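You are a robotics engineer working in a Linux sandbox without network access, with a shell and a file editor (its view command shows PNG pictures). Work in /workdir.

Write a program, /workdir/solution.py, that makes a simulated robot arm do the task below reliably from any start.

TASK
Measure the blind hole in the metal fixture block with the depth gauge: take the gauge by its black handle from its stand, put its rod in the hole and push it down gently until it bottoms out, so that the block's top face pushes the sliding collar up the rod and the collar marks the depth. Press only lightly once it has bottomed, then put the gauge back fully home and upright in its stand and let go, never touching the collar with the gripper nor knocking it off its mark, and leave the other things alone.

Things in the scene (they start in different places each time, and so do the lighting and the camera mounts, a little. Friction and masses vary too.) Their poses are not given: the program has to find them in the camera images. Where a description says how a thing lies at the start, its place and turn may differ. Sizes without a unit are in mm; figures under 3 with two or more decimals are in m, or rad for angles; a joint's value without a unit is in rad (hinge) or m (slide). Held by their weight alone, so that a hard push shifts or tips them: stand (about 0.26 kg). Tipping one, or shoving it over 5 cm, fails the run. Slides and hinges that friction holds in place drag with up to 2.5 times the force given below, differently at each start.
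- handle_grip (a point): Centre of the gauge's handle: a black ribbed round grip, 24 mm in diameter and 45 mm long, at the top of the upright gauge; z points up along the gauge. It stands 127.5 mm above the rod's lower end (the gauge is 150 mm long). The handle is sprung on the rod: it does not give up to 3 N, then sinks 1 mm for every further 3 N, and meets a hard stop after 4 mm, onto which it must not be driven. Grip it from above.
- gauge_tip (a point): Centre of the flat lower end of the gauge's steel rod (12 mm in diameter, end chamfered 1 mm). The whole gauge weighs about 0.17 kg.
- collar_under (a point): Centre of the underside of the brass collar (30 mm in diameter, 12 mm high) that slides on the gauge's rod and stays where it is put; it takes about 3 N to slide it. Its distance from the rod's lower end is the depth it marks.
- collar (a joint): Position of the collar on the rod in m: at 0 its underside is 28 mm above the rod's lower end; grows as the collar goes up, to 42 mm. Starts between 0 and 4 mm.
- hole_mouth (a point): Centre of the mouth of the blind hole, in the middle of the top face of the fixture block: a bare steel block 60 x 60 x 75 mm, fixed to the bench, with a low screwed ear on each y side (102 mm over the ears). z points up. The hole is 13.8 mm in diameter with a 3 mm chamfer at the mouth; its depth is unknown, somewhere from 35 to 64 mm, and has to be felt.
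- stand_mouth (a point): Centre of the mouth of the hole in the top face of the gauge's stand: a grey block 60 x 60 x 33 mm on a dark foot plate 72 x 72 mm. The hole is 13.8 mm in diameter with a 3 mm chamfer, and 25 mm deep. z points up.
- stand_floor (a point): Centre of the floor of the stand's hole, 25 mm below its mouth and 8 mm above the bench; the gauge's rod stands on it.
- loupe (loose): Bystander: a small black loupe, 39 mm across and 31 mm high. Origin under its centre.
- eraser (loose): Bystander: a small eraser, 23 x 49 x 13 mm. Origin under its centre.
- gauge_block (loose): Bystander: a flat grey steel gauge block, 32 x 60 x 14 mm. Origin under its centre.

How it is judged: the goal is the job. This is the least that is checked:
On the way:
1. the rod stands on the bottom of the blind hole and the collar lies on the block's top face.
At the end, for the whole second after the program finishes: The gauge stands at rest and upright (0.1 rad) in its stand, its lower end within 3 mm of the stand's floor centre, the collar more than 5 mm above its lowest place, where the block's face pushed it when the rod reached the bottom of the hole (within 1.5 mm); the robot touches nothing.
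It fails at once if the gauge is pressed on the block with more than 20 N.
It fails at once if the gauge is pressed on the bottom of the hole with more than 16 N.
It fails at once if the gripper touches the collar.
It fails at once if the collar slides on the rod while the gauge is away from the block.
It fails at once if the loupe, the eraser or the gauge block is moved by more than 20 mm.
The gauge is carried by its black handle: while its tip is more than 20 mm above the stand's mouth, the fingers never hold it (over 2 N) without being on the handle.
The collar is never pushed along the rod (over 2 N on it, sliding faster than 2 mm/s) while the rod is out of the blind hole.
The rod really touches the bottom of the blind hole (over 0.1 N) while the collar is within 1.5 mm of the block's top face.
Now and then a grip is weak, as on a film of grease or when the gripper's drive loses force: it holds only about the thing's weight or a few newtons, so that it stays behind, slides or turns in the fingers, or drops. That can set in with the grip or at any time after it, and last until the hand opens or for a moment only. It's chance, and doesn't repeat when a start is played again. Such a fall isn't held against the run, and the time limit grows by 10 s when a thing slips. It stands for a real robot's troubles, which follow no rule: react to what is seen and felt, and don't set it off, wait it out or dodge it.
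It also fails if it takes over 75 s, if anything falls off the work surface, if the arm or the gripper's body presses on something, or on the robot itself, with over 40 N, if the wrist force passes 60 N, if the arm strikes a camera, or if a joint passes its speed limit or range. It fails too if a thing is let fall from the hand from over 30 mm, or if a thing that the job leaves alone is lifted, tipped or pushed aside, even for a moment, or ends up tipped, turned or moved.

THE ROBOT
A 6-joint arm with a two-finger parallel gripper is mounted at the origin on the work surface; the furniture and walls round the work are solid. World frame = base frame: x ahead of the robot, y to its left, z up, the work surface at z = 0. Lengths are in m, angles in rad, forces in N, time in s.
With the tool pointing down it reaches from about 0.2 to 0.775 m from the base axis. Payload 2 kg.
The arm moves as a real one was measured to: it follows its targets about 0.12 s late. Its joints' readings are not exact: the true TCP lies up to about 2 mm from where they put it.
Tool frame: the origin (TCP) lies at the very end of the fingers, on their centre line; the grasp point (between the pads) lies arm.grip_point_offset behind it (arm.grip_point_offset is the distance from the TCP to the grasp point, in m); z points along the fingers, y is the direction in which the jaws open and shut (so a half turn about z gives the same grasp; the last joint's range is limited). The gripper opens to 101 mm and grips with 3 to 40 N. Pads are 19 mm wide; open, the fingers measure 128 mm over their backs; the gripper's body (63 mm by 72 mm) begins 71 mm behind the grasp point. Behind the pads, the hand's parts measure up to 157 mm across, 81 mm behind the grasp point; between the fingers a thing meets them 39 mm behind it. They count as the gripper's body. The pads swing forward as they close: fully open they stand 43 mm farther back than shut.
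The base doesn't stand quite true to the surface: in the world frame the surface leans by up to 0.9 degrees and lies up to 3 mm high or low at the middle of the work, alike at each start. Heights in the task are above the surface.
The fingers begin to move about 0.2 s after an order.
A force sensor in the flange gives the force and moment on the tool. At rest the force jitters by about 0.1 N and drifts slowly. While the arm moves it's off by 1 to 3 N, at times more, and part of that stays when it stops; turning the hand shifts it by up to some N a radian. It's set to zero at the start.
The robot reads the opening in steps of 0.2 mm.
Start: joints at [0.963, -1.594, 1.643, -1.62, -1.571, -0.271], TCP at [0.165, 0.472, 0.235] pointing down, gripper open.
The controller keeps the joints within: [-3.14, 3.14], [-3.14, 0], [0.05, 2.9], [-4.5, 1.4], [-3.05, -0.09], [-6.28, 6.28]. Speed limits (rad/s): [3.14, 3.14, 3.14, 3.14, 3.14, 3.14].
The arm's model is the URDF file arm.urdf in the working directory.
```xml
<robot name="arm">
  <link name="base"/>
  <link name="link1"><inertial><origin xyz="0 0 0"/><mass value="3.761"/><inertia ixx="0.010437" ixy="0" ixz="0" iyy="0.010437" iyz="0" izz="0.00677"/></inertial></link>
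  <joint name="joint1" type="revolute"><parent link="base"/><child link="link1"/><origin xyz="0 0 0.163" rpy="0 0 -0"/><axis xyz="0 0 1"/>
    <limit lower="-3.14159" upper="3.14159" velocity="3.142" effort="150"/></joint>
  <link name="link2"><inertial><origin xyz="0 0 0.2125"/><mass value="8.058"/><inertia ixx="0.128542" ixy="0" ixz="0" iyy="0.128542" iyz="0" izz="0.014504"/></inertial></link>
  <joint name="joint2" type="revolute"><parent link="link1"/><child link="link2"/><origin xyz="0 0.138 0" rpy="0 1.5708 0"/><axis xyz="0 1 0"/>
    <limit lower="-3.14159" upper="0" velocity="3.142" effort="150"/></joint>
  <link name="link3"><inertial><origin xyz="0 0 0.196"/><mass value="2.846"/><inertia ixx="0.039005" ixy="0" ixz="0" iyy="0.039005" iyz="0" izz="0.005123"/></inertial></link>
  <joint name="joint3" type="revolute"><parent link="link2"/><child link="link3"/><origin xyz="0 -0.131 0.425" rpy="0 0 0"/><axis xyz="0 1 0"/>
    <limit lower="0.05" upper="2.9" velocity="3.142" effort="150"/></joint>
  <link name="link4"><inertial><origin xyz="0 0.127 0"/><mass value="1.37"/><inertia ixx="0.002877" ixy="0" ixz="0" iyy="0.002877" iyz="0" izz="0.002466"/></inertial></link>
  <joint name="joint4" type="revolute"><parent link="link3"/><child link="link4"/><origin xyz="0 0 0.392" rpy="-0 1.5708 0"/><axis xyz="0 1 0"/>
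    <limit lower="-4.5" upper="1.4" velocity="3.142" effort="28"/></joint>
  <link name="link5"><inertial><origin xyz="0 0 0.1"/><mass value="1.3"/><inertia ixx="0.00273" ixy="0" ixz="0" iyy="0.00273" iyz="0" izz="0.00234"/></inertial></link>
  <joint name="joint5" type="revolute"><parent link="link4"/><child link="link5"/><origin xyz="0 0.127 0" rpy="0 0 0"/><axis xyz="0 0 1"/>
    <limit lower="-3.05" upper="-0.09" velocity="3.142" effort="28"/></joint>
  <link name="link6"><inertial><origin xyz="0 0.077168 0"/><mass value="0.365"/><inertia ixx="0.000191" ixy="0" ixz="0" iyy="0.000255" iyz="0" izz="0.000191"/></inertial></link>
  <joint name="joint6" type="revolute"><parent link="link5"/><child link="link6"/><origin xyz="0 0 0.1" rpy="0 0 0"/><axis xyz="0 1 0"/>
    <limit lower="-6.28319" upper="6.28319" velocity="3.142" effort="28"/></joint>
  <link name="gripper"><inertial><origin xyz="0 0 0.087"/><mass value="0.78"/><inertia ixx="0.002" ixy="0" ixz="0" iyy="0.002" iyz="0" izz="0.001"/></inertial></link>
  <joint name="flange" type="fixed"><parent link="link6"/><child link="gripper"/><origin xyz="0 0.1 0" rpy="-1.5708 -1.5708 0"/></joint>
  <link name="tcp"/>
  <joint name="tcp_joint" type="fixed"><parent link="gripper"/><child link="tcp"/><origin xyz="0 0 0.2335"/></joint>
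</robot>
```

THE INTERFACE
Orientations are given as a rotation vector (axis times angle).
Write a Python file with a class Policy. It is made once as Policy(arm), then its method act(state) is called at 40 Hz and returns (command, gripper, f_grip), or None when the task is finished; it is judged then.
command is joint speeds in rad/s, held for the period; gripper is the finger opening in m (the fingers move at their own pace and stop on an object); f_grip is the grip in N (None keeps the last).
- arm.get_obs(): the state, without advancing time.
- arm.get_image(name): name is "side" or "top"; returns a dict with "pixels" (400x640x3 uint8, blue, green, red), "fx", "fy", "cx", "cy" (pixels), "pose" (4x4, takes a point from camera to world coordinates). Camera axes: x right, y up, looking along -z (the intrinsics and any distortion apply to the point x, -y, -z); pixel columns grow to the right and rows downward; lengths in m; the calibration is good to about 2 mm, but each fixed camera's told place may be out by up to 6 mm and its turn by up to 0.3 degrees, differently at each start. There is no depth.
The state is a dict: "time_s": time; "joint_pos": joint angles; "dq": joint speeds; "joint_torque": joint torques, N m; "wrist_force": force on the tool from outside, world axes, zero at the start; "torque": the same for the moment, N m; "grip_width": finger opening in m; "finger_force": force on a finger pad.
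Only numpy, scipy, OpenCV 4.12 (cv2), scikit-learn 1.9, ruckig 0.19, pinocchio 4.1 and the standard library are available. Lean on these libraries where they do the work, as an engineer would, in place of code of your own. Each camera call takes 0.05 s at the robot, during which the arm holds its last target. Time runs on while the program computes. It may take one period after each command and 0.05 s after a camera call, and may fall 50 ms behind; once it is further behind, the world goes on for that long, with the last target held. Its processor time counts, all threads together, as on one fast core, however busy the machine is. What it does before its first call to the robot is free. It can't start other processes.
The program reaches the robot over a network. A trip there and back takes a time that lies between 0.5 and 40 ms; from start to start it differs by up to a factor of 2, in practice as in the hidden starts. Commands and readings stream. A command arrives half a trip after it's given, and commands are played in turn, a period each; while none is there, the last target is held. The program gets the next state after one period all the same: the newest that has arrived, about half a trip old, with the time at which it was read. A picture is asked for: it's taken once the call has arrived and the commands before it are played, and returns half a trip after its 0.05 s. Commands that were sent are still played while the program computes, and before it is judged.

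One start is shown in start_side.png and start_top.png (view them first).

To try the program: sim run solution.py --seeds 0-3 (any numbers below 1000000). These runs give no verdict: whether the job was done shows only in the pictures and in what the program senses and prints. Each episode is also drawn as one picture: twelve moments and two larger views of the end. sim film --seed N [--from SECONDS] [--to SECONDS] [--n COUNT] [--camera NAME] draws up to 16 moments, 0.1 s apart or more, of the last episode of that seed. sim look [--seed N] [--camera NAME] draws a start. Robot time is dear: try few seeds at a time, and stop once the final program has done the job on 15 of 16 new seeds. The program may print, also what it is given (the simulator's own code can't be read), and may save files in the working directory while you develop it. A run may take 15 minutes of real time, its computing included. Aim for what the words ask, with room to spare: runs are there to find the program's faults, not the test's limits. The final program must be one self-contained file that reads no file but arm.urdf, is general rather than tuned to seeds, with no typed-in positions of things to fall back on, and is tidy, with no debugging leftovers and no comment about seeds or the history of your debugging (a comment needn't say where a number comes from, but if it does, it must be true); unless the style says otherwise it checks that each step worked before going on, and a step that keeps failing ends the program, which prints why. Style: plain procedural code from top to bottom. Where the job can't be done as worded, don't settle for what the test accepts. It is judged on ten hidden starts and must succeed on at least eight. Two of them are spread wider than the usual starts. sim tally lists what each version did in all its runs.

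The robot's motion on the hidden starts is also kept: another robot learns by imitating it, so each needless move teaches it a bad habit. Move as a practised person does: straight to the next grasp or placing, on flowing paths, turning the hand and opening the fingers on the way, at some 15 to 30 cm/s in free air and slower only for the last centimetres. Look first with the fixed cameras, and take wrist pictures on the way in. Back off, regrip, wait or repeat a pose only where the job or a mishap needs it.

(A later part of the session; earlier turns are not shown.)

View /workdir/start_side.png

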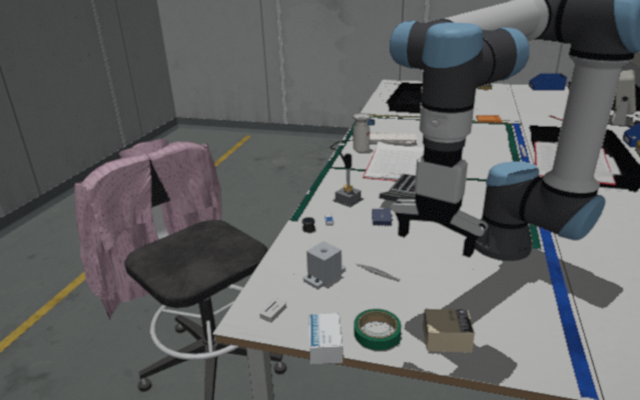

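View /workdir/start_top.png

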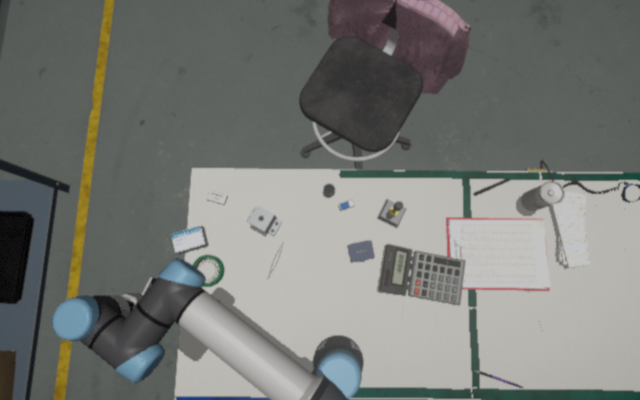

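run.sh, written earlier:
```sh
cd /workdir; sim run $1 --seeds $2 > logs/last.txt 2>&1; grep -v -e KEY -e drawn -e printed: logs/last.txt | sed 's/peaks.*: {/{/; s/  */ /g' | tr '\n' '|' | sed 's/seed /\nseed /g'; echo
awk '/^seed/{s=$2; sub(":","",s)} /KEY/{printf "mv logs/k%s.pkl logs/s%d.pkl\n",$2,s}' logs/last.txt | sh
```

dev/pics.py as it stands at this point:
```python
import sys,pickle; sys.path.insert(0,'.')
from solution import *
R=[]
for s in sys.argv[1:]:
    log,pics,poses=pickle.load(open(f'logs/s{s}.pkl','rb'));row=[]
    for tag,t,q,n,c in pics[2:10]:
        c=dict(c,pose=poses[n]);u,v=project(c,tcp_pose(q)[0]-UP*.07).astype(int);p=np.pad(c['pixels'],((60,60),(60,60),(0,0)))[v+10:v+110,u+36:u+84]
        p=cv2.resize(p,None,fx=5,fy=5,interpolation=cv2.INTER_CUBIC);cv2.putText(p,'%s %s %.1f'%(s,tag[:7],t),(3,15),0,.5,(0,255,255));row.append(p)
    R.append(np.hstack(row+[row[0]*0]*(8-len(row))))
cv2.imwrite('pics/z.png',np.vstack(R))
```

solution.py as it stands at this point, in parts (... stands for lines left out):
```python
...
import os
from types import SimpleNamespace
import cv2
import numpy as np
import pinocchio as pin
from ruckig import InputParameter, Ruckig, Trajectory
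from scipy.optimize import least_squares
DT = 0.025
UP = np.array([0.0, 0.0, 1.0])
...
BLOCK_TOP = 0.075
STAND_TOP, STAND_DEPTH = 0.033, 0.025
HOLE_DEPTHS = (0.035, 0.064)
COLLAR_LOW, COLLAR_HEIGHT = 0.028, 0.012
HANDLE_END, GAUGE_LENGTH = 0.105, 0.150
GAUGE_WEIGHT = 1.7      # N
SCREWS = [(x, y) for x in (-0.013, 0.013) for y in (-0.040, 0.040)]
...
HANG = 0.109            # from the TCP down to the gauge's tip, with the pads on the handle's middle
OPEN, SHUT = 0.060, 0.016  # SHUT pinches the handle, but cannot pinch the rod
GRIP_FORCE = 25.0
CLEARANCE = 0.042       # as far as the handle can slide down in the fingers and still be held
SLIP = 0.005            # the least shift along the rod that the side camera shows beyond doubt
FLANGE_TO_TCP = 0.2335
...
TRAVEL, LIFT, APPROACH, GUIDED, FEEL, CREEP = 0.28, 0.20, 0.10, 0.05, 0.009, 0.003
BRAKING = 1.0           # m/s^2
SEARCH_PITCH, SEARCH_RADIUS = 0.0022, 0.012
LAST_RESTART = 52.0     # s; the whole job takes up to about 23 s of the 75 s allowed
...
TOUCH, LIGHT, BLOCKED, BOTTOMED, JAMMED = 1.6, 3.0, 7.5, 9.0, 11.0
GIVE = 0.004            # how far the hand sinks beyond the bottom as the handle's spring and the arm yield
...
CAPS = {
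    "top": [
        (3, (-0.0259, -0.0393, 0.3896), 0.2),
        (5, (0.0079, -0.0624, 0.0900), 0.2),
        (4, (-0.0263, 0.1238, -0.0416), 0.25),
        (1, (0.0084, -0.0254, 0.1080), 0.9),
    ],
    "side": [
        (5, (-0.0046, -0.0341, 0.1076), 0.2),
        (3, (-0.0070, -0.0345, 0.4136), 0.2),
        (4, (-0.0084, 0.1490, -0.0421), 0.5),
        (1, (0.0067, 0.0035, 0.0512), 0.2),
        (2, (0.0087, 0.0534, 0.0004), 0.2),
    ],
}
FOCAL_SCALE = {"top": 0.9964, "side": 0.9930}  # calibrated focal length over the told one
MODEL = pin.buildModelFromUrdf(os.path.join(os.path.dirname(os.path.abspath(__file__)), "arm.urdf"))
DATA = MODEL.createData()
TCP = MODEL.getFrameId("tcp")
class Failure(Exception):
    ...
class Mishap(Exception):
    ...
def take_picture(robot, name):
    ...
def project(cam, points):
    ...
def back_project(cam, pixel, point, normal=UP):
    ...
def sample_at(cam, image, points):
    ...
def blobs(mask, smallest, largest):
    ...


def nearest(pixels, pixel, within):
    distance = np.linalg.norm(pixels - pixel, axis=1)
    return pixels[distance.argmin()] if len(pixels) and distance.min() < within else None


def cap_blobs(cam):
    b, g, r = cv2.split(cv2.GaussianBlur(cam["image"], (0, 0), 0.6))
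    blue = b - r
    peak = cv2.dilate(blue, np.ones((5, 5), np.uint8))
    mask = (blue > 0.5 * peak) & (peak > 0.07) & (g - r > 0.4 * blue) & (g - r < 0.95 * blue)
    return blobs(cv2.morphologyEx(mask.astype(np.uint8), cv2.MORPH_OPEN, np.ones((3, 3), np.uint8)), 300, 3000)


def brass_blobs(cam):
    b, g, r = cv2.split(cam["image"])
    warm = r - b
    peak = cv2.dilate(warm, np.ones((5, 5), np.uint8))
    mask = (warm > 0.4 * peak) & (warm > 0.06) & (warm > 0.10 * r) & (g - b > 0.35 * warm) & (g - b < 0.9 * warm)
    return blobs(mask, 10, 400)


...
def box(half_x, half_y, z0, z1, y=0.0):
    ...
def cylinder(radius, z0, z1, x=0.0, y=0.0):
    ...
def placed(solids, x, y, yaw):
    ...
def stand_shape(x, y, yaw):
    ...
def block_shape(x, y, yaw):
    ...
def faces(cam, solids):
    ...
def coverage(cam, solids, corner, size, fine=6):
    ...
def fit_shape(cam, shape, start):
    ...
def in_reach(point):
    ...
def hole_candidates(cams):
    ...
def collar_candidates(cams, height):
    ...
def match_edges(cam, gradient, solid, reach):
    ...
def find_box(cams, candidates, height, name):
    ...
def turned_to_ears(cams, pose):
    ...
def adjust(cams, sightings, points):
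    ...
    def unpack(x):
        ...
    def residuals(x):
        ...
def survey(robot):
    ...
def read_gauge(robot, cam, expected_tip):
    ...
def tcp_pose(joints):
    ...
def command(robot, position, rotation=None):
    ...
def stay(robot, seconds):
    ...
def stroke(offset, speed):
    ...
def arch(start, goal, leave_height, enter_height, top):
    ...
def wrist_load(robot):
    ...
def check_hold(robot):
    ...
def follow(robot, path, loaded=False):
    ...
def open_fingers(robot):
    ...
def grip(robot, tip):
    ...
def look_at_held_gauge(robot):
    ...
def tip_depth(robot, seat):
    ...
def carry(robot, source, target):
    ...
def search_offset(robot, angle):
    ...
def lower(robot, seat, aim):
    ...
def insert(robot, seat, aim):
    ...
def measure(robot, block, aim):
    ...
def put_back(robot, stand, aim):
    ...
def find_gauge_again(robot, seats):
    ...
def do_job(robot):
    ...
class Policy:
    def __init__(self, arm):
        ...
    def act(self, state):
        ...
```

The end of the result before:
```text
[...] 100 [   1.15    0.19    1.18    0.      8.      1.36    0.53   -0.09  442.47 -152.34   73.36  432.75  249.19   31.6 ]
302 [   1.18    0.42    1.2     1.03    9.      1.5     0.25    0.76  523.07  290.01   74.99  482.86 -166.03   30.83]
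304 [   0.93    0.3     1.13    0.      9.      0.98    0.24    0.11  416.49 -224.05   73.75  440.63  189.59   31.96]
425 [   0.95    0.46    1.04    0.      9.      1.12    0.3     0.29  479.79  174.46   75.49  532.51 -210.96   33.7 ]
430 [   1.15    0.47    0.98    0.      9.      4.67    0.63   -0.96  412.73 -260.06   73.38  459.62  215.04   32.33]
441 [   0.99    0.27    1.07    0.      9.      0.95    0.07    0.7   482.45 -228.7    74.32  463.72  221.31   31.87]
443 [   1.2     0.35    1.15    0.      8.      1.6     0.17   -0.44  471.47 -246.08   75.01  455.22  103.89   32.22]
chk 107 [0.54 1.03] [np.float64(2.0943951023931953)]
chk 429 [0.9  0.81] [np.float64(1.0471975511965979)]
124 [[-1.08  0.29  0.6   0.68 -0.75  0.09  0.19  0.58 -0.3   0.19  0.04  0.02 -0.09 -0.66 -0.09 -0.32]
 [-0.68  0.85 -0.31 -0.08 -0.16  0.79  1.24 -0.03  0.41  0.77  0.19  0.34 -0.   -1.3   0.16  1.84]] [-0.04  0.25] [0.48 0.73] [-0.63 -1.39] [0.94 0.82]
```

```bash
cd /workdir; sed -n '1,115p;255,700p' solution.py; awk 'length>125{print FILENAME": "FNR}' solution.py
```

```text
"""Measure the fixture's blind hole with the depth gauge and put the gauge back in its stand.

The job is the generator do_job() near the end; every `yield` is one control period.
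Positions are in the robot's base frame, in m. A seat is a hole that the gauge can stand in.
"""
import os
from types import SimpleNamespace

import cv2
import numpy as np
import pinocchio as pin
from ruckig import InputParameter, Ruckig, Trajectory
from scipy.optimize import least_squares

DT = 0.025
UP = np.array([0.0, 0.0, 1.0])

# The parts. Heights on the gauge count from its tip.
BLOCK_TOP = 0.075
STAND_TOP, STAND_DEPTH = 0.033, 0.025
HOLE_DEPTHS = (0.035, 0.064)
COLLAR_LOW, COLLAR_HEIGHT = 0.028, 0.012
HANDLE_END, GAUGE_LENGTH = 0.105, 0.150
GAUGE_WEIGHT = 1.7      # N
SCREWS = [(x, y) for x in (-0.013, 0.013) for y in (-0.040, 0.040)]

# The hand.
HANG = 0.109            # from the TCP down to the gauge's tip, with the pads on the handle's middle
OPEN, SHUT = 0.060, 0.016  # SHUT pinches the handle, but cannot pinch the rod
GRIP_FORCE = 25.0
CLEARANCE = 0.042       # as far as the handle can slide down in the fingers and still be held
SLIP = 0.005            # the least shift along the rod that the side camera shows beyond doubt
FLANGE_TO_TCP = 0.2335

# Speeds in m/s.
TRAVEL, LIFT, APPROACH, GUIDED, FEEL, CREEP = 0.28, 0.20, 0.10, 0.05, 0.009, 0.003
BRAKING = 1.0           # m/s^2
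SEARCH_PITCH, SEARCH_RADIUS = 0.0022, 0.012
LAST_RESTART = 52.0     # s; the whole job takes up to about 23 s of the 75 s allowed

# Forces along the rod in N. The collar drags with up to 7.5 N; the handle's stop comes at 15 N.
TOUCH, LIGHT, BLOCKED, BOTTOMED, JAMMED = 1.6, 3.0, 7.5, 9.0, 11.0
GIVE = 0.004            # how far the hand sinks beyond the bottom as the handle's spring and the arm yield

# The arm's blue joint caps serve to correct the cameras' told poses. For each cap that a camera
# sees at the start: joint number, centre of the patch seen in that joint's frame, scatter in pixels.
CAPS = {
    "top": [
        (3, (-0.0259, -0.0393, 0.3896), 0.2),
        (5, (0.0079, -0.0624, 0.0900), 0.2),
        (4, (-0.0263, 0.1238, -0.0416), 0.25),
        (1, (0.0084, -0.0254, 0.1080), 0.9),
    ],
    "side": [
        (5, (-0.0046, -0.0341, 0.1076), 0.2),
        (3, (-0.0070, -0.0345, 0.4136), 0.2),
        (4, (-0.0084, 0.1490, -0.0421), 0.5),
        (1, (0.0067, 0.0035, 0.0512), 0.2),
        (2, (0.0087, 0.0534, 0.0004), 0.2),
    ],
}
FOCAL_SCALE = {"top": 0.9964, "side": 0.9930}  # calibrated focal length over the told one

MODEL = pin.buildModelFromUrdf(os.path.join(os.path.dirname(os.path.abspath(__file__)), "arm.urdf"))
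DATA = MODEL.createData()
TCP = MODEL.getFrameId("tcp")


class Failure(Exception):
    """The job cannot go on."""


class Mishap(Exception):
    """Something went wrong that a new grip on the gauge can mend."""


# ---------------------------------------------------------------- cameras

def take_picture(robot, name):
    """A camera's picture, white-balanced on the bench, with the corrected pose once that is known."""
    cam = dict(robot.arm.get_image(name))
    pixels = cam["pixels"].astype(np.float32)
    sample = pixels[::8, ::8].reshape(-1, 3)
    level = sample.sum(1)
    cam["image"] = pixels / np.median(sample[level >= np.percentile(level, 80)], 0)
    cam["grey"] = cv2.transform(cam["image"], np.full((1, 3), 1 / 3))
    cam["fx"], cam["fy"] = cam["fx"] * FOCAL_SCALE[name], cam["fy"] * FOCAL_SCALE[name]
    cam["pose"] = robot.camera_poses.get(name, cam["pose"])
    return cam


def project(cam, points):
    local = (points - cam["pose"][:3, 3]) @ cam["pose"][:3, :3]
    return np.stack([cam["cx"] - cam["fx"] * local[..., 0] / local[..., 2],
                     cam["cy"] + cam["fy"] * local[..., 1] / local[..., 2]], -1)


def back_project(cam, pixel, point, normal=UP):
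    """Where a pixel's ray meets the plane through `point`."""
    ray = cam["pose"][:3, :3] @ [(pixel[0] - cam["cx"]) / cam["fx"], (cam["cy"] - pixel[1]) / cam["fy"], -1.0]
    eye = cam["pose"][:3, 3]
    return eye + ray * ((point - eye) @ normal) / (ray @ normal)


def sample_at(cam, image, points):
    pixels = project(cam, points).astype(np.float32).reshape(1, -1, 2)
    return cv2.remap(image, pixels, None, cv2.INTER_LINEAR)[0]


def blobs(mask, smallest, largest):
    """Centres of the mask's patches of the given size that the picture's border does not cut."""
    _, _, stats, centres = cv2.connectedComponentsWithStats(mask.astype(np.uint8))
    left, top, width, height, area = stats.T
    whole = (left > 0) & (top > 0) & (left + width < mask.shape[1]) & (top + height < mask.shape[0])
    return centres[whole & (area >= smallest) & (area <= largest)]
    points = [back_project(cams["top"], pixel, height * UP) for pixel in brass_blobs(cams["top"])]
    return [point for point in points
            if in_reach(point) and nearest(from_side, project(cams["side"], point), 16) is not None]


def match_edges(cam, gradient, solid, reach):
    """How well a box's edges match the picture's, and at what shift of up to `reach` pixels."""
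    points, normals = [], []
    for outline in faces(cam, [solid]):
        if outline is not None:
            along = np.roll(outline, 1, 0) - outline
            length = np.linalg.norm(along, axis=1, keepdims=True)
            for share in (0.15, 0.38, 0.62, 0.85):
                points.append(outline + share * along)
                normals.append(along[:, ::-1] * [1, -1] / np.maximum(length, 12))
    points, normals = np.round(np.vstack(points)).astype(int), np.vstack(normals)
    shifts = np.mgrid[-reach:reach + 1, -reach:reach + 1].reshape(2, -1).T
    u, v = np.clip(points + shifts[:, None], 0, np.array(gradient[0].shape[::-1]) - 1).transpose(2, 0, 1)
    gx, gy = gradient[0][v, u], gradient[1][v, u]
    match = np.abs(gx * normals[:, 0] + gy * normals[:, 1]) - np.abs(gy * normals[:, 0] - gx * normals[:, 1])
    score = (match / (np.hypot(gx, gy) + 0.015)).sum(1) / np.linalg.norm(normals, axis=1).sum()
    return score.max(), shifts[score.argmax()]


def find_box(cams, candidates, height, name):
    """Rough (x, y, yaw) of the 60 mm square box, at one of the candidates, that fits both pictures best."""
    gradients = {view: [cv2.Sobel(cam["grey"], cv2.CV_32F, *order, scale=1 / 8) for order in ((1, 0), (0, 1))]
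                 for view, cam in cams.items()}
    best_score, best = 0.7, None
    for x, y, _ in candidates:
        foot = np.array([x, y, 0.0])
        for yaw in np.radians(np.arange(-40, 50, 10)):
            solid = placed([box(0.030, 0.030, 0.0, height)], x, y, yaw)[0]
            top_score, shift = match_edges(cams["top"], gradients["top"], solid, 1)
            side_score, _ = match_edges(cams["side"], gradients["side"], solid, 3)
            if top_score + side_score > best_score:
                best_score = top_score + side_score
                best = np.r_[back_project(cams["top"], project(cams["top"], foot) + shift, foot)[:2], yaw]
    if best is None:
        raise Failure(f"the {name} is not to be seen")
    return best


def turned_to_ears(cams, pose):
    """Settle the block's quarter turn by where the dark screw heads are."""
    choices = [pose, pose + [0, 0, np.pi / 2]]
    darkness = np.zeros(2)
    for cam in cams.values():
        spots = cv2.GaussianBlur(cam["grey"], (0, 0), 2.0) - cv2.GaussianBlur(cam["grey"], (0, 0), 0.8)
        for index, choice in enumerate(choices):
            heads = placed([np.c_[SCREWS, np.full(4, 0.013)]], *choice)[0]
            darkness[index] += np.sort(sample_at(cam, spots, heads))[2:].sum()
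    return choices[darkness.argmax()]


def adjust(cams, sightings, points):
    """Least-squares correction of both cameras' poses, and of `points`, which lie on parts on the bench.

    A sighting is (view, point or index into `points`, pixel, scatter in pixels).
    """
    def unpack(x):
        moved = {}
        for view, error in zip(cams, x[:12].reshape(2, 6)):
            pose = cams[view]["pose"].copy()
            pose[:3, 3] += error[:3]
            pose[:3, :3] = pin.exp3(error[3:]) @ pose[:3, :3]
            moved[view] = dict(cams[view], pose=pose)
        return moved, points + x[12:].reshape(-1, 3)

    def residuals(x):
        moved, shifted = unpack(x)
        seen = [(project(moved[view], shifted[point] if np.isscalar(point) else point) - pixel) / scatter
                for view, point, pixel, scatter in sightings]
        return np.concatenate(seen + [x[:12] / np.tile(np.repeat([0.0025, 0.002], 3), 2), x[14::3] / 0.003])

    return unpack(least_squares(residuals, np.zeros(12 + points.size), loss="soft_l1", f_scale=2.0, x_scale=0.001).x)


def survey(robot):
    """Find the two seats with the fixed cameras, corrected on the arm's own joint caps."""
    cams = {view: take_picture(robot, view) for view in ("top", "side")}
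    pin.forwardKinematics(MODEL, DATA, robot.joints)
    sightings = []
    for view, cam in cams.items():
        patches = cap_blobs(cam)
        caps = [(DATA.oMi[joint].act(np.array(centre)), scatter) for joint, centre, scatter in CAPS[view]]
        caps = [(view, point, nearest(patches, project(cam, point), 15), scatter) for point, scatter in caps]
        caps = [cap for cap in caps if cap[2] is not None]
        if len(caps) < 2:
            raise Failure(f"the {view} camera does not see the arm's joint caps")
        sightings += caps
    cams, _ = adjust(cams, sightings, np.zeros((0, 3)))

    collar_height = STAND_TOP - STAND_DEPTH + COLLAR_LOW + COLLAR_HEIGHT
    rough_block = find_box(cams, hole_candidates(cams), BLOCK_TOP, "fixture block")
    rough_stand = find_box(cams, collar_candidates(cams, collar_height), STAND_TOP, "gauge's stand")
    middle, points = 0.045, np.zeros((2, 3))
    for index, (shape, rough) in enumerate(((block_shape, turned_to_ears(cams, rough_block)), (stand_shape, rough_stand))):
        from_top = fit_shape(cams["top"], shape, rough)
        from_side = fit_shape(cams["side"], shape, from_top)
        points[index] = [*from_top[:2], middle]
        sightings.append(("top", index, project(cams["top"], points[index]), 0.2))
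        pixel = project(cams["side"], np.r_[from_side[:2], middle])
        if np.linalg.norm(pixel - project(cams["side"], points[index])) < 3.5:  # else clutter has misled the fit
            sightings.append(("side", index, pixel, 0.2))
    cams, points = adjust(cams, sightings, points)

    robot.camera_poses = {view: cam["pose"] for view, cam in cams.items()}
    sight = (points.mean(0) - cams["side"]["pose"][:3, 3]) * [1, 1, 0]
    robot.sight = sight / np.linalg.norm(sight)
    block = SimpleNamespace(name="block", mouth=points[0] + (BLOCK_TOP - middle) * UP, free=COLLAR_LOW - 0.003,
                            shallowest=HOLE_DEPTHS[0], deepest=HOLE_DEPTHS[1], firm=BOTTOMED)
    stand = SimpleNamespace(name="stand", mouth=points[1] + (STAND_TOP - middle) * UP, free=STAND_DEPTH - 0.003,
                            shallowest=STAND_DEPTH - 0.005, deepest=STAND_DEPTH, firm=LIGHT)

    # The gauge is known to be home now, which shows how much this light shifts the handle's edge.
    floor = stand.mouth - STAND_DEPTH * UP
    gauge = read_gauge(robot, cams["side"], floor)
    if gauge is not None and abs(gauge.tip[2] - floor[2]) < SLIP:
        robot.edge_error = gauge.tip[2] - floor[2]
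    return block, stand


def read_gauge(robot, cam, expected_tip):
    """The upright gauge as the side camera shows it: its tip, and its mark (tip to collar). None if absent."""
    across = np.cross(robot.sight, UP)
    offsets = [back_project(cam, pixel, expected_tip, robot.sight) - expected_tip for pixel in brass_blobs(cam)]
    offsets = [offset for offset in offsets if abs(offset @ across) < 0.015 and -0.03 < offset[2] < 0.115]
    if not offsets:
        return None
    collar = expected_tip + min(offsets, key=lambda offset: abs(offset @ across))

    # Follow the rod up from the collar, mm by mm, to the step down into the long black stretch of the handle.
    heights = np.arange(0.012, 0.125, 0.001)
    shade = sample_at(cam, cam["grey"], collar + heights[:, None] * UP) ** 2.2
    steps = [(shade[i - 6:i - 1].mean() - shade[i + 2:i + 7].mean()) / (shade[i - 6:i - 1].mean() + shade[i + 2:i + 26].mean())
             for i in range(8, 85)]
    step = 8 + np.argmax(steps)
    if max(steps) < 0.12:
        return None
    falls = np.maximum(-np.gradient(shade)[step - 7:step + 5], 0) ** 2
    ray = collar - cam["pose"][:3, 3]
    rim_in_front = 0.009 * -ray[2] / np.hypot(ray[0], ray[1])
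    handle_end = np.average(heights[step - 7:step + 5], weights=falls) + rim_in_front - robot.edge_error
    tip, mark = collar + (handle_end - HANDLE_END) * UP, HANDLE_END - handle_end - COLLAR_HEIGHT / 2
    if not 0.022 < mark < 0.074:
        return None
    if abs((tip - expected_tip) @ across) < 0.003:  # less than that is the reading's own scatter
        tip[:2] = expected_tip[:2]
    return SimpleNamespace(tip=tip, mark=mark)


# ---------------------------------------------------------------- moving

def tcp_pose(joints):
    pin.framesForwardKinematics(MODEL, DATA, joints)
    return DATA.oMf[TCP].translation.copy(), DATA.oMf[TCP].rotation.copy()


def command(robot, position, rotation=None):
    """Take the TCP's target to this pose in one period."""
    robot.velocity, robot.position = (position - robot.position) / DT, position
    robot.rotation = robot.rotation if rotation is None else rotation
    joints = robot.joints.copy()
    for _ in range(2):
        at, turned = tcp_pose(joints)
        jacobian = pin.computeFrameJacobian(MODEL, DATA, joints, TCP, pin.LOCAL_WORLD_ALIGNED)
        joints += np.linalg.solve(jacobian, np.r_[position - at, pin.log3(robot.rotation @ turned.T)])
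    speeds, robot.joints = (joints - robot.joints) / DT, joints
    if (np.abs(speeds) > 0.8 * MODEL.velocityLimit).any() or (joints < MODEL.lowerPositionLimit).any() \
            or (joints > MODEL.upperPositionLimit).any():
        raise Failure("the path is out of the arm's reach")
    yield speeds, robot.opening, GRIP_FORCE


def stay(robot, seconds):
    for _ in range(round(seconds / DT)):
        yield from command(robot, robot.position)


def stroke(offset, speed):
    """The offsets, period by period, of a jerk-limited straight move from rest to rest."""
    length = max(np.linalg.norm(offset), 1e-6)
    limits, trajectory = InputParameter(1), Trajectory(1)
    limits.target_position, limits.max_velocity = [length], [speed]
    limits.max_acceleration, limits.max_jerk = [0.7], [3.5]
    Ruckig(1).calculate(limits, trajectory)
    times = np.minimum(np.arange(DT, trajectory.duration + DT, DT), trajectory.duration)
    return np.array([trajectory.at_time(t)[0] for t in times]) / length * offset


def arch(start, goal, leave_height, enter_height, top):
    """A path up to `top`, across and down to `goal`, as three overlapping strokes.

    It is vertical below `leave_height` at its start and below `enter_height` at its end.
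    """
    up, down = stroke(max(top - start[2], 0.0) * UP, LIFT), stroke((goal[2] - top) * UP, LIFT)
    across = stroke(goal - start - up[-1] - down[-1], TRAVEL)
    begin_across = max((start[2] + up[:, 2] < leave_height).sum() - (np.linalg.norm(across, axis=1) < 0.001).sum(), 0)
    arrival = begin_across + (np.linalg.norm(across - across[-1], axis=1) > 0.002).sum()
    begin_down = max(arrival - (top + down[:, 2] > enter_height).sum(), len(up) * 3 // 4)
    strokes = ((up, 0), (across, begin_across), (down, begin_down))
    periods = max(begin + len(offsets) for offsets, begin in strokes)
    return start + sum(np.vstack([np.zeros((begin, 3)), np.pad(offsets, ((0, periods - begin - len(offsets)), (0, 0)), "edge")])
                       for offsets, begin in strokes)


def wrist_load(robot):
    """The upward force on the hand and the moments about x and y."""
    return np.r_[robot.state["wrist_force"][2], robot.state["torque"][:2]]


def check_hold(robot):
    """Brake and raise Mishap if the fingers have shut on nothing."""
    if robot.state["grip_width"] < 0.020:
        velocity = robot.velocity
        for share in np.linspace(1, 0, 2 + int(np.linalg.norm(velocity) / BRAKING / DT))[1:]:
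            yield from command(robot, robot.position + share * velocity * DT)
        raise Mishap("the gauge has left the fingers")


def follow(robot, path, loaded=False):
    for position in path:
        if loaded:
            yield from check_hold(robot)
        yield from command(robot, position)


def open_fingers(robot):
    robot.opening = OPEN
    for _ in range(round(2.0 / DT)):
        if robot.state["grip_width"] > OPEN - 0.012:
            return
        yield from command(robot, robot.position)
    raise Failure("the fingers do not open")


# ---------------------------------------------------------------- the steps of the job

def grip(robot, tip):
    """Bring the hand over the upright gauge, jaws across the side camera's view, and shut it on the handle."""
    goal = tip + HANG * UP
    over = tip[2] + GAUGE_LENGTH + 0.010
    if np.linalg.norm((goal - robot.position)[:2]) < 0.012:
        path = robot.position + stroke(goal - robot.position, LIFT)
    else:
        path = arch(robot.position, goal, over, over, over + 0.03)
    jaws = np.cross(robot.sight, UP)
    jaws *= np.sign(jaws @ robot.rotation[:, 1])
    first = robot.rotation
    turn = pin.log3(np.c_[np.cross(UP, jaws), jaws, -UP] @ first.T)
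    for period, position in enumerate(path, 1):
        share = min(period / (0.7 * len(path)), 1.0)
        robot.opening = SHUT if period > len(path) - 0.2 / DT else OPEN
        yield from command(robot, position, pin.exp3(turn * share ** 2 * (3 - 2 * share)) @ first)

    robot.hang, held = HANG, 0
    for _ in range(round(1.2 / DT)):
        on_handle = 0.020 < robot.state["grip_width"] < 0.028
        held = held + 1 if on_handle and robot.state["finger_force"] > 0.5 * GRIP_FORCE else 0
        if held == 3:
            return
        yield from command(robot, robot.position)
    raise Mishap("the fingers have no firm hold of the handle")


def look_at_held_gauge(robot):
    """Note whether the gauge has slid in the fingers. Returns its tip's sideways offset from the TCP."""
    cam = take_picture(robot, "side")
    hand = tcp_pose(robot.arm.get_obs()["joint_pos"])[0]
    gauge = read_gauge(robot, cam, hand - robot.hang * UP)
    robot.mark = None if gauge is None else gauge.mark
    if gauge is None:
        return np.zeros(3)
    if abs(hand[2] - gauge.tip[2] - robot.hang) > SLIP:
        robot.hang = hand[2] - gauge.tip[2]
    return (gauge.tip - hand) * [1, 1, 0]


def tip_depth(robot, seat):
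    return seat.mouth[2] - robot.position[2] + robot.hang


def carry(robot, source, target):
    """Lift the gauge out of one seat and bring it over the other. Returns where the hand must go down."""
    leave, enter = (seat.mouth[2] + CLEARANCE + HANG for seat in (source, target))
    path = arch(robot.position, np.r_[target.mouth[:2], enter], leave, enter, max(leave + 0.015, enter))
    yield from follow(robot, path, loaded=True)
    return target.mouth - look_at_held_gauge(robot)


def search_offset(robot, angle):
    """A spiral round the hole's expected place, drawn out along the line of sight, where it is least certain."""
    radius = SEARCH_PITCH * angle / (2 * np.pi)
    return (radius * np.cos(angle) * robot.sight + min(radius, 0.004) * np.sin(angle) * np.cross(robot.sight, UP))[:2]


def lower(robot, seat, aim):
    """Lower the rod into a seat by feel. Returns True if it came to a firm stop where the bottom may be."""
    readings, pushes, depths = [], [], []
    speed, angle = 0.0, 0.0
    lowest = seat.mouth[2] + max(HANG - seat.deepest - 0.015, COLLAR_HEIGHT + 0.016)
    while robot.position[2] > lowest and angle < 2 * np.pi * SEARCH_RADIUS / SEARCH_PITCH:
        yield from check_hold(robot)
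        depth = tip_depth(robot, seat)
        in_air = depth < -0.002
        readings.append(wrist_load(robot))
        if in_air:
            robot.tare = np.median(readings[-14:], 0)
        push, moment_x, moment_y = np.mean(readings[-2:], 0) - robot.tare
        pushes.append(push)
        depths.append(depth)

        # The collar drags with a steady force; only the bottom makes the force climb beyond it.
        rise = push - np.median([p for p, d in zip(pushes, depths) if 0.0015 < depth - d < 0.004] or [0.0])
        if depth > seat.shallowest and push > seat.firm and rise > 1.8:
            return True
        if push > (BLOCKED if depth < seat.free else JAMMED):
            return False
        if depth > seat.free and rise < -2.0:  # the grip has given way
            return False

        # Quick where nothing can be met, slow at the mouth and wherever the collar or the bottom may touch.
        wanted = FEEL
        if in_air:
            wanted = min(APPROACH, np.sqrt(FEEL ** 2 + 0.4 * max(-0.004 - depth, 0.0)))
        elif 0.006 < depth < seat.free and push < LIGHT:
            wanted = min(GUIDED, np.sqrt(FEEL ** 2 + 0.4 * max(seat.free - 0.001 - depth, 0.0)))
        elif rise > 1.2 and push > seat.firm - 3.5:
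            wanted = CREEP

        if in_air:
            sideways = np.clip(8.0 * (aim - robot.position)[:2], -speed, speed)
        elif depth < 0.006 and push > TOUCH:
            # The tip stands beside the hole: slide it about under a light load until it drops in.
            wanted = max(0.0012 * (LIGHT - push), -0.002)
            along = (search_offset(robot, angle + 0.01) - search_offset(robot, angle)) / 0.01
            turn = FEEL * DT / (np.linalg.norm(along) + 0.0003)
            sideways = (search_offset(robot, angle + turn) - search_offset(robot, angle)) / DT
            if int(angle / np.pi + 1) // 2 < int((angle + turn) / np.pi + 1) // 2:
                look_at_held_gauge(robot)  # once a turn: a gauge that has slid down into the hole feels the same
            angle += turn
        else:
            # Yield to the hole's wall. The moment shows the side load far more finely than the force does.
            load = np.array([-moment_y, moment_x]) / (FLANGE_TO_TCP + robot.hang)
            sideways = np.clip(0.0008 * (load - np.clip(load, -0.15, 0.15)), -0.004, 0.004)
        speed = min(wanted, speed + 0.5 * DT)
        yield from command(robot, robot.position + np.r_[sideways, -speed] * DT)
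    return False


def insert(robot, seat, aim):
    """Get the rod well into a seat, as the side camera confirms. Returns whether it was felt to bottom."""
    for _ in range(3):
        bottomed = yield from lower(robot, seat, aim)
        yield from stay(robot, 0.1)
        aim = seat.mouth - look_at_held_gauge(robot)
        if tip_depth(robot, seat) > 0.012:
            return bottomed
        print(f"The rod has missed the {seat.name}'s hole; lifting it to try again.")
        clear = seat.mouth[2] + robot.hang + 0.015
        yield from follow(robot, arch(robot.position, np.r_[aim[:2], clear], clear - 0.01, clear, clear), loaded=True)
    raise Failure(f"the rod does not go into the {seat.name}'s hole")


def measure(robot, block, aim):
    """Push the rod to the bottom of the blind hole. Returns about the depth that the collar now marks."""
    bottomed = yield from insert(robot, block, aim)
    if abs(robot.hang - HANG) > SLIP:
        raise Mishap("the handle has slid in the fingers")
    if not bottomed:
        raise Mishap("the rod was not felt to bottom")
    return tip_depth(robot, block) - GIVE


def put_back(robot, stand, aim):
    """Seat the gauge on the stand's floor, let go, draw the hand back and check the result."""
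    mark_on_arrival = robot.mark
    yield from insert(robot, stand, aim)
    if tip_depth(robot, stand) < stand.shallowest:
        raise Mishap("the rod has stopped short of the stand's floor")
    if robot.hang > HANG + SLIP:
        raise Mishap("the gauge has dropped in the fingers, which may have jolted the collar")
    yield from open_fingers(robot)
    above = stand.mouth[2] - STAND_DEPTH + GAUGE_LENGTH + 0.02
    yield from follow(robot, robot.position + stroke((above - robot.position[2]) * UP, LIFT))

    floor = stand.mouth - STAND_DEPTH * UP
    gauge = read_gauge(robot, take_picture(robot, "side"), floor)
    if gauge is None or gauge.tip[2] > floor[2] + SLIP:
        raise Mishap("the gauge is not seen to be home")
    if mark_on_arrival is not None and gauge.mark < mark_on_arrival - 0.0035:
        raise Mishap("the collar has slid off its mark")
    return gauge.mark


def find_gauge_again(robot, seats):
    """Let go, and see which seat the gauge stands in and where its tip is."""
    yield from open_fingers(robot)
    for _ in range(3):
        yield from stay(robot, 0.3)
        robot.tare = wrist_load(robot) - [GAUGE_WEIGHT, 0.0, 0.0]
        cam = take_picture(robot, "side")
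        for seat in seats:
            gauge = read_gauge(robot, cam, seat.mouth - STAND_DEPTH * UP)
            if gauge is not None and 0.012 < seat.mouth[2] - gauge.tip[2] < seat.deepest + 0.008:
                seat.mouth[:2] = gauge.tip[:2]
                return seat, gauge.tip
    raise Failure("the gauge is seen neither in its stand nor in the block; a fallen gauge must be stood up by hand")


def do_job(robot):
    robot.joints = robot.state["joint_pos"].copy()
    robot.position, robot.rotation = tcp_pose(robot.joints)
    block, stand = survey(robot)
    seat, tip = stand, stand.mouth - STAND_DEPTH * UP
    for _ in range(5):
        try:
            yield from grip(robot, tip)
            aim = robot.position
            if seat is stand:
                aim = yield from carry(robot, stand, block)
            depth = yield from measure(robot, block, aim)
            aim = yield from carry(robot, block, stand)
            mark = yield from put_back(robot, stand, aim)
            print(f"Done: the hole felt {depth * 1000:.0f} mm deep, and the collar is seen at {mark * 1000:.0f} mm.")
            return
        except Mishap as mishap:
            print(f"At {robot.state['time_s']:.1f} s {mishap}.")
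            seat, tip = yield from find_gauge_again(robot, (stand, block))
            if seat is stand and robot.state["time_s"] > LAST_RESTART:
                raise Failure("too little time is left to measure again")
    raise Failure("five grips have all ended in a mishap")


class Policy:
    def __init__(self, arm):
        self.robot = SimpleNamespace(arm=arm, camera_poses={}, edge_error=0.0, opening=OPEN)
        self.job = do_job(self.robot)

    def act(self, state):
        self.robot.state = state
        try:
            return next(self.job, None)
        except Failure as why:
            print(f"Stopped: {why}.")
solution.py: 390
solution.py: 458
```

```bash
cd /workdir; python - <<'E'
s=open('solution.py').read()
def rep(a,b):
    global s
    assert s.count(a)==1,a
    s=s.replace(a,b)
rep('''    steps = [(shade[i - 6:i - 1].mean() - shade[i + 2:i + 7].mean()) / (shade[i - 6:i - 1].mean() + shade[i + 2:i + 26].mean())
             for i in range(8, 85)]
''','''    below, above, far_above = (np.array([shade[i + first:i + last].mean() for i in range(8, 85)])
                               for first, last in ((-6, -1), (2, 7), (2, 26)))
    steps = (below - above) / (below + far_above)
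''')
rep('''    return start + sum(np.vstack([np.zeros((begin, 3)), np.pad(offsets, ((0, periods - begin - len(offsets)), (0, 0)), "edge")])
                       for offsets, begin in strokes)
''','''    path = np.tile(start, (periods, 1))
    for offsets, begin in strokes:
        path[begin:begin + len(offsets)] += offsets
        path[begin + len(offsets):] += offsets[-1]
    return path
''')
rep("SEARCH_PITCH, SEARCH_RADIUS = 0.0022, 0.012\n","SEARCH_PITCH, SEARCH_RADIUS = 0.0022, 0.012  # m; the tip drops in only within about 1.8 mm of a hole's axis\n")
rep('''def cap_blobs(cam):
''','''def cap_blobs(cam):
    """Centres of the light blue patches."""
''')
rep('''def brass_blobs(cam):
''','''def brass_blobs(cam):
    """Centres of the brass-coloured patches."""
''')
rep("    robot.camera_poses = {view","    # `sight` is the level direction in which the side camera looks at the work.\n    robot.camera_poses = {view")
rep('''    block = SimpleNamespace(name="block"''','''
    # In a seat nothing should resist down to the depth `free`; `firm` is the force that proves its bottom.
    block = SimpleNamespace(name="block"''')
open('solution.py','w').write(s)
E
sh dev/run.sh solution.py 1000-1015; grep drawn logs/last.txt | head -3
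```

```text

seed 1000: ran (23.16 s, 0.29 s of it while the program computed)| {'wrist_N': 9.1, 'joint_speed': 0.37}| Done: the hole felt 56 mm deep, and the collar is seen at 56 mm.|
seed 1001: ran (18.7 s, 0.29 s of it while the program computed)| {'wrist_N': 10.12, 'joint_speed': 0.36}| Done: the hole felt 37 mm deep, and the collar is seen at 33 mm.|
seed 1002: ran (21.14 s, 0.23 s of it while the program computed)| {'wrist_N': 7.96, 'joint_speed': 0.39}| Done: the hole felt 52 mm deep, and the collar is seen at 53 mm.|
seed 1003: ran (21.11 s, 0.33 s of it while the program computed)| {'wrist_N': 8.19, 'joint_speed': 0.36}| Done: the hole felt 60 mm deep, and the collar is seen at 58 mm.|
seed 1004: ran (20.72 s, 0.22 s of it while the program computed)| {'wrist_N': 9.41, 'joint_speed': 0.36}| Done: the hole felt 58 mm deep, and the collar is seen at 57 mm.|
seed 1005: ran (20.41 s, 0.16 s of it while the program computed)| {'wrist_N': 8.73, 'joint_speed': 0.37}| Done: the hole felt 58 mm deep, and the collar is seen at 58 mm.|
seed 1006: ran (20.92 s, 0.26 s of it while the program computed)| {'wrist_N': 8.23, 'joint_speed': 0.37}| Done: the hole felt 41 mm deep, and the collar is seen at 40 mm.|
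seed 1007: ran (21.31 s, 0.25 s of it while the program computed)| {'wrist_N': 10.44, 'joint_speed': 0.36}| Done: the hole felt 49 mm deep, and the collar is seen at 51 mm.|
seed 1008: ran (21.98 s, 0.27 s of it while the program computed)| {'wrist_N': 8.93, 'joint_speed': 0.37}| Done: the hole felt 58 mm deep, and the collar is seen at 58 mm.|
seed 1009: ran (21.57 s, 0.18 s of it while the program computed)| {'wrist_N': 11.11, 'joint_speed': 0.37}| Done: the hole felt 64 mm deep, and the collar is seen at 60 mm.|
seed 1010: ran (19.64 s, 0.28 s of it while the program computed)| {'wrist_N': 9.39, 'joint_speed': 0.37}| Done: the hole felt 38 mm deep, and the collar is seen at 38 mm.|
seed 1011: ran (21.67 s, 0.21 s of it while the program computed)| {'wrist_N': 9.71, 'joint_speed': 0.37}| Done: the hole felt 52 mm deep, and the collar is seen at 53 mm.|
seed 1012: ran (21.07 s, 0.23 s of it while the program computed)| {'wrist_N': 8.92, 'joint_speed': 0.37}| Done: the hole felt 58 mm deep, and the collar is seen at 56 mm.|
seed 1013: ran (21.96 s, 0.27 s of it while the program computed)| {'wrist_N': 9.77, 'joint_speed': 0.34}| Done: the hole felt 64 mm deep, and the collar is seen at 60 mm.|
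seed 1014: ran (21.83 s, 0.15 s of it while the program computed)| {'wrist_N': 10.2, 'joint_speed': 0.37}| Done: the hole felt 49 mm deep, and the collar is seen at 50 mm.|
seed 1015: ran (22.64 s, 0.22 s of it while the program computed)| {'wrist_N': 7.88, 'joint_speed': 0.37}| Done: the hole felt 59 mm deep, and the collar is seen at 61 mm.|16 run|
seed 1000 drawn, picture: /workdir/pics/film_173_1000.png
seed 1001 drawn, picture: /workdir/pics/film_173_1001.png
seed 1002 drawn, picture: /workdir/pics/film_173_1002.png
```

```bash
cd /workdir; python - <<'E'
import cv2,numpy as np,glob
T=[]
for s in range(1000,1016):
    im=cv2.imread(f'pics/film_173_{s}.png');p=cv2.resize(im[675+115:675+365,600+190:600+400],None,fx=1.9,fy=1.9,interpolation=cv2.INTER_CUBIC);cv2.putText(p,str(s),(4,20),0,.7,(0,255,255),2);T.append(p)
cv2.imwrite('pics/z.png',np.vstack([np.hstack(T[i:i+4]) for i in range(0,16,4)]))
E
sim tally solution.py | tail -15; grep -n "print\|seed" solution.py
```

View /workdir/pics/z.png

View /workdir/pics/film_173_1001.png

```text
versions 1-9: 97 runs
version 10, dev/f_off2.py: 1 runs, on seeds 302; peak wrist force 9 N, highest fall 0 mm, largest shift of a thing to be left alone 0 mm
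version 11, dev/f_weak.py: 1 runs, on seeds 303; peak wrist force 8 N, highest fall 0 mm, largest shift of a thing to be left alone 0 mm
version 12, dev/f_behind.py: 1 runs, on seeds 304; peak wrist force 9 N, highest fall 0 mm, largest shift of a thing to be left alone 0 mm
version 13, dev/f_behind2.py: 1 runs, on seeds 305; peak wrist force 7 N, highest fall 0 mm, largest shift of a thing to be left alone 0 mm
version 14, dev/f_push.py: 1 runs, on seeds 306; peak wrist force 9 N, highest fall 0 mm, largest shift of a thing to be left alone 0 mm
version 15, dev/f_put.py: 1 runs, on seeds 307; peak wrist force 10 N, highest fall 0 mm, largest shift of a thing to be left alone 0 mm
version 16, dev/f_put.py: 2 runs, on seeds 311; peak wrist force 10 N, highest fall 13 mm, largest shift of a thing to be left alone 0 mm
version 17, dev/f_limp.py: 2 runs, on seeds 312; peak wrist force 10 N, highest fall 0 mm, largest shift of a thing to be left alone 0 mm
version 18, dev/f_blip.py: 1 runs, on seeds 313; peak wrist force 10 N, highest fall 2 mm, largest shift of a thing to be left alone 0 mm
version 19, dev/f_drop.py: 1 runs, on seeds 314; peak wrist force 3 N, highest fall 73 mm, largest shift of a thing to be left alone 0 mm
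version 20, dev/grab.py: 48 runs, on seeds 400-447; peak wrist force 0 N, highest fall 0 mm, largest shift of a thing to be left alone 0 mm
version 21, solution.py as it stands: 16 runs, on seeds 1000-1015; peak wrist force 11 N, highest fall 0 mm, largest shift of a thing to be left alone 0 mm
623:        print(f"The rod has missed the {seat.name}'s hole; lifting it to try again.")
689:            print(f"Done: the hole felt {depth * 1000:.0f} mm deep, and the collar is seen at {mark * 1000:.0f} mm.")
692:            print(f"At {robot.state['time_s']:.1f} s {mishap}.")
709:            print(f"Stopped: {why}.")
```

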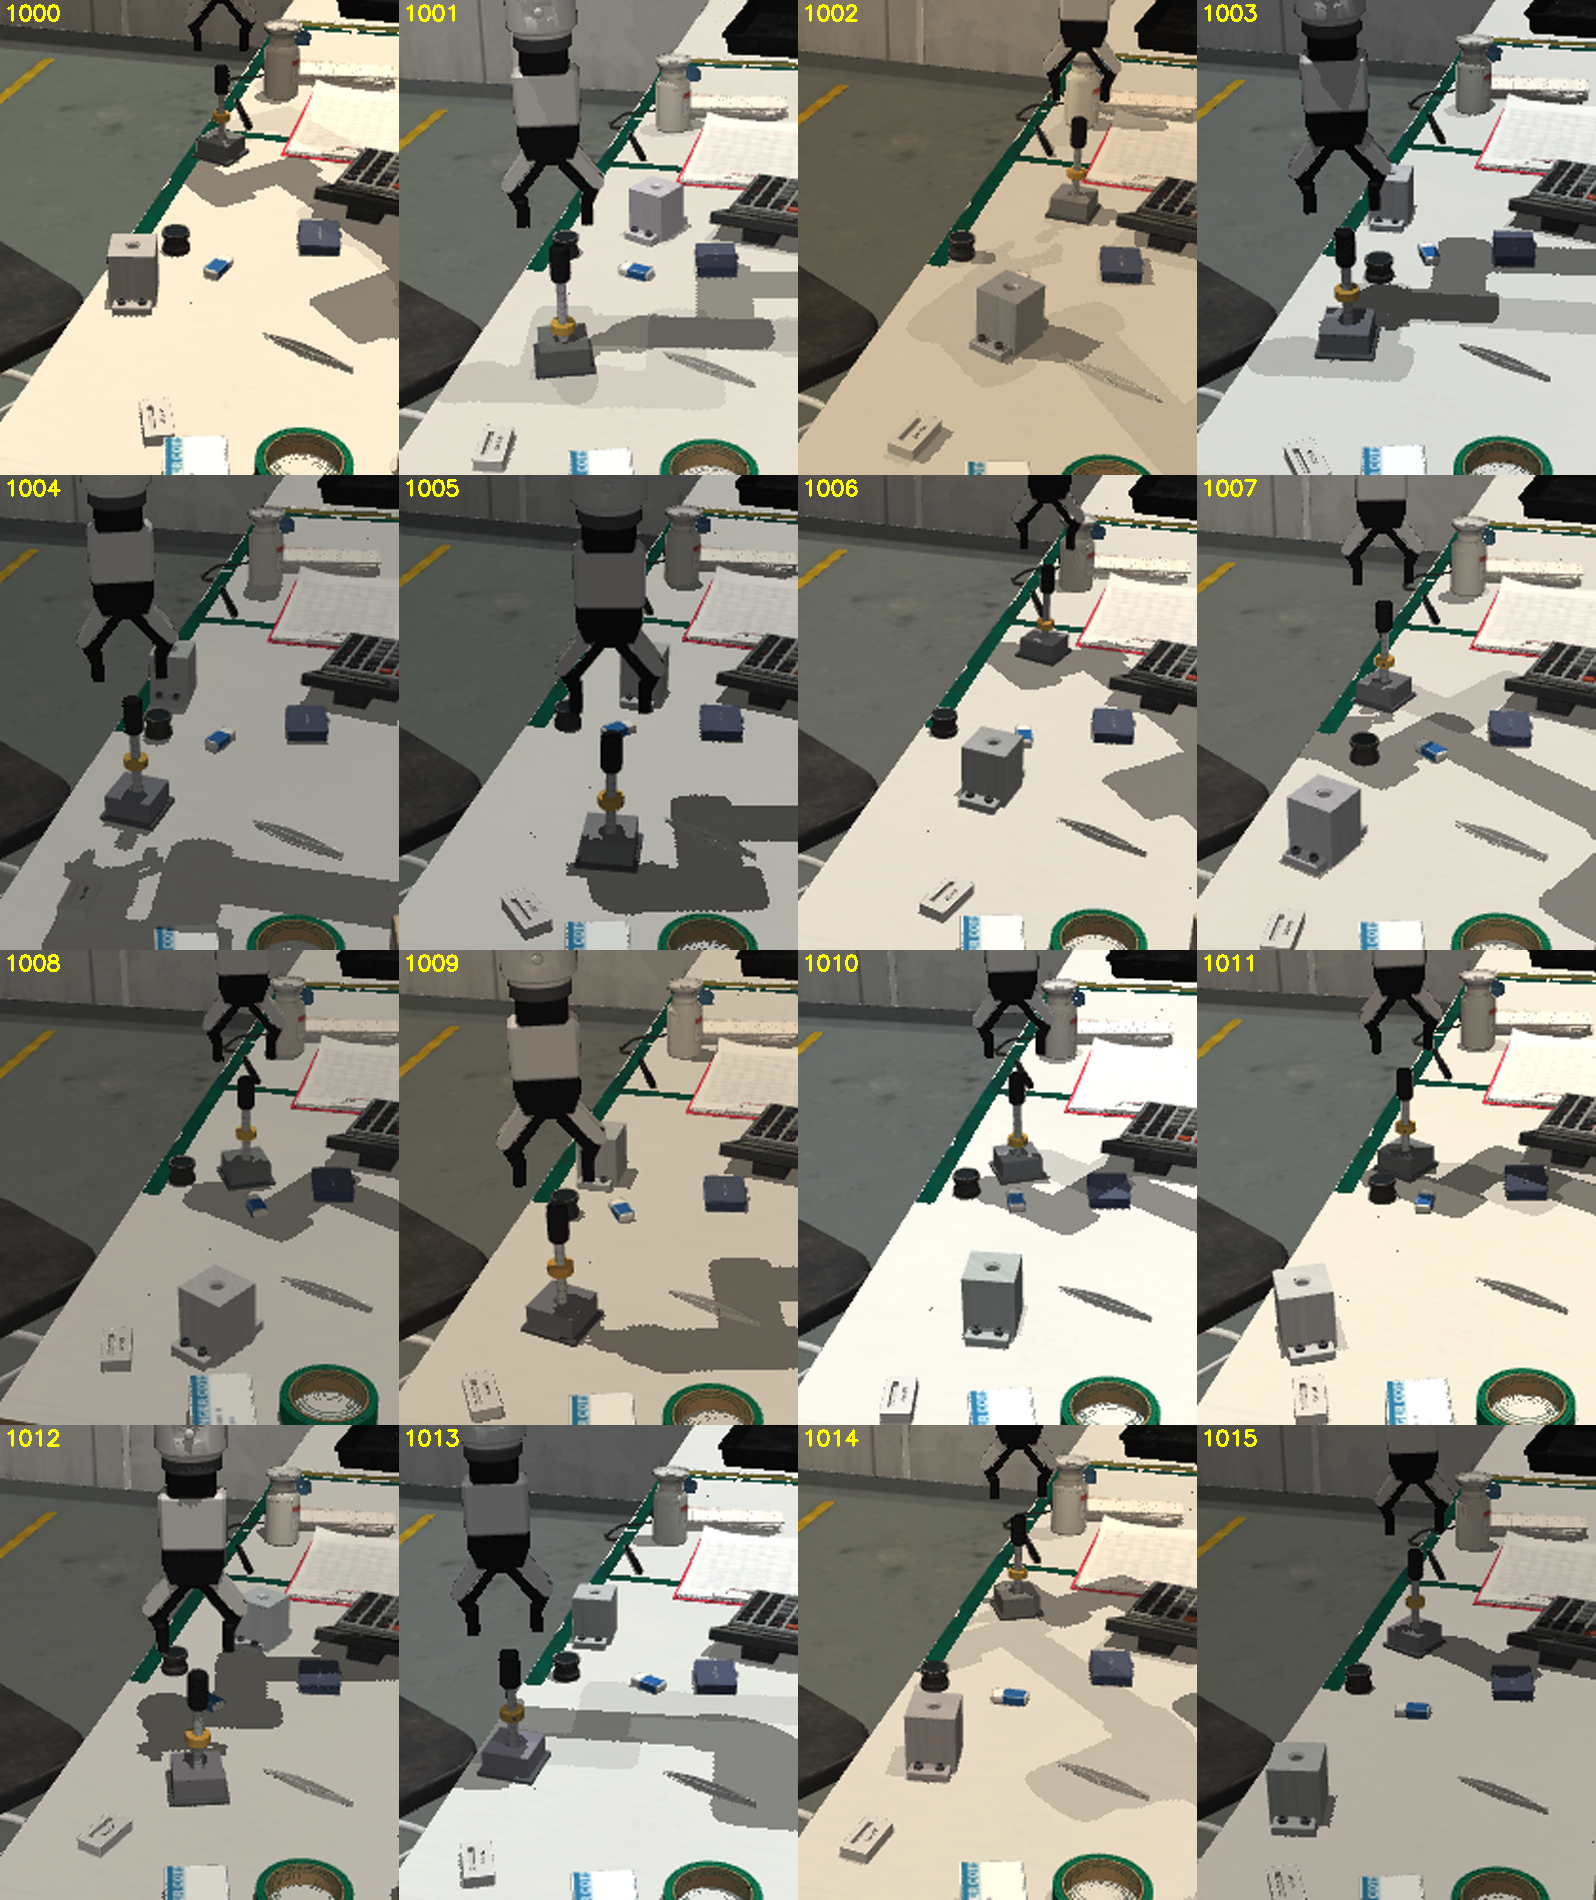

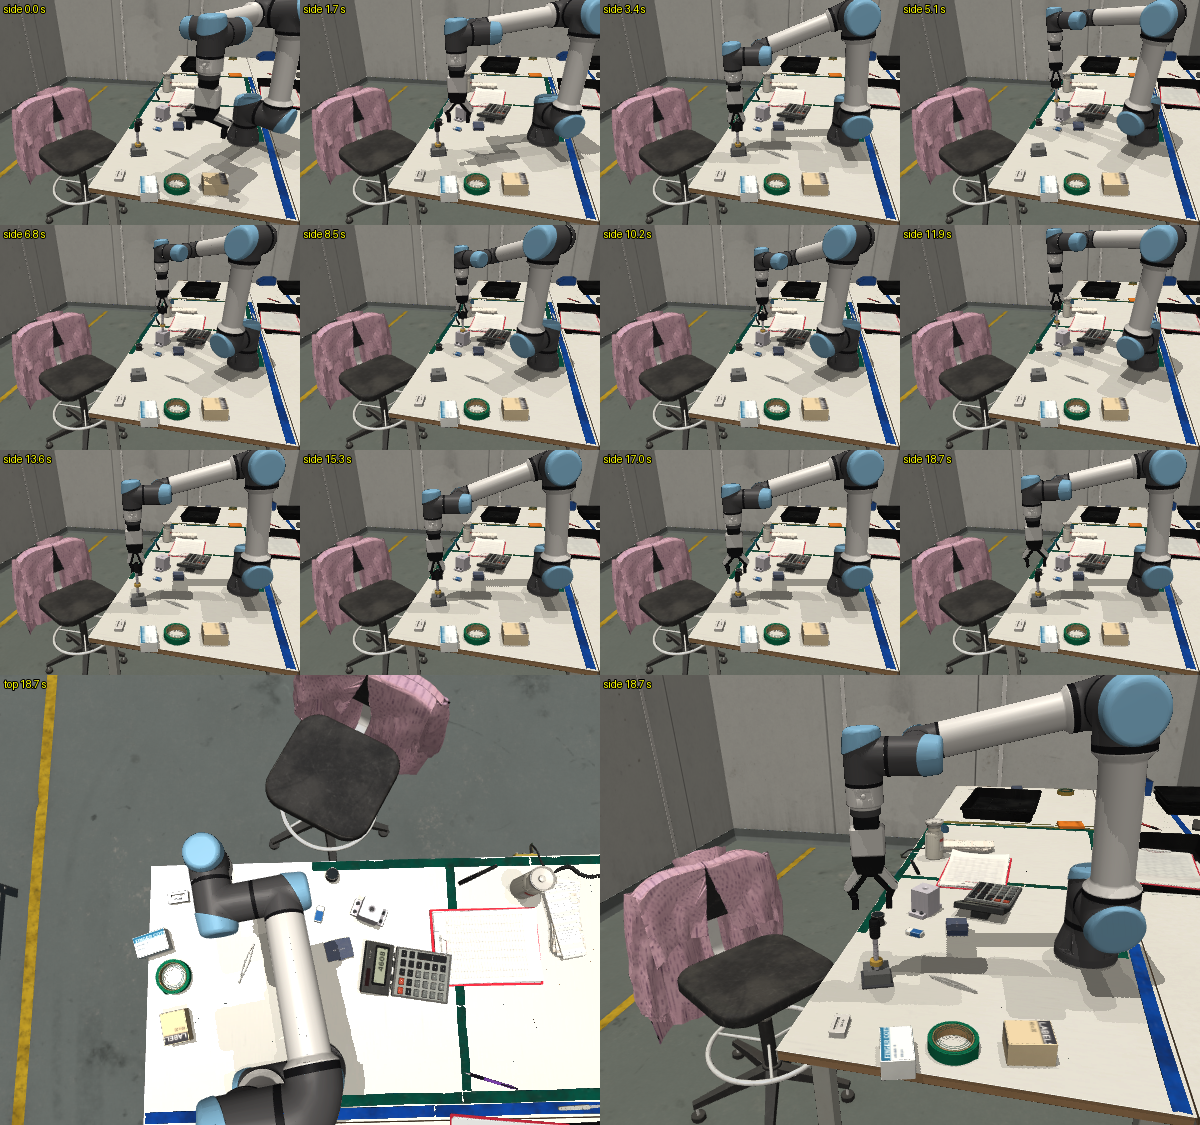

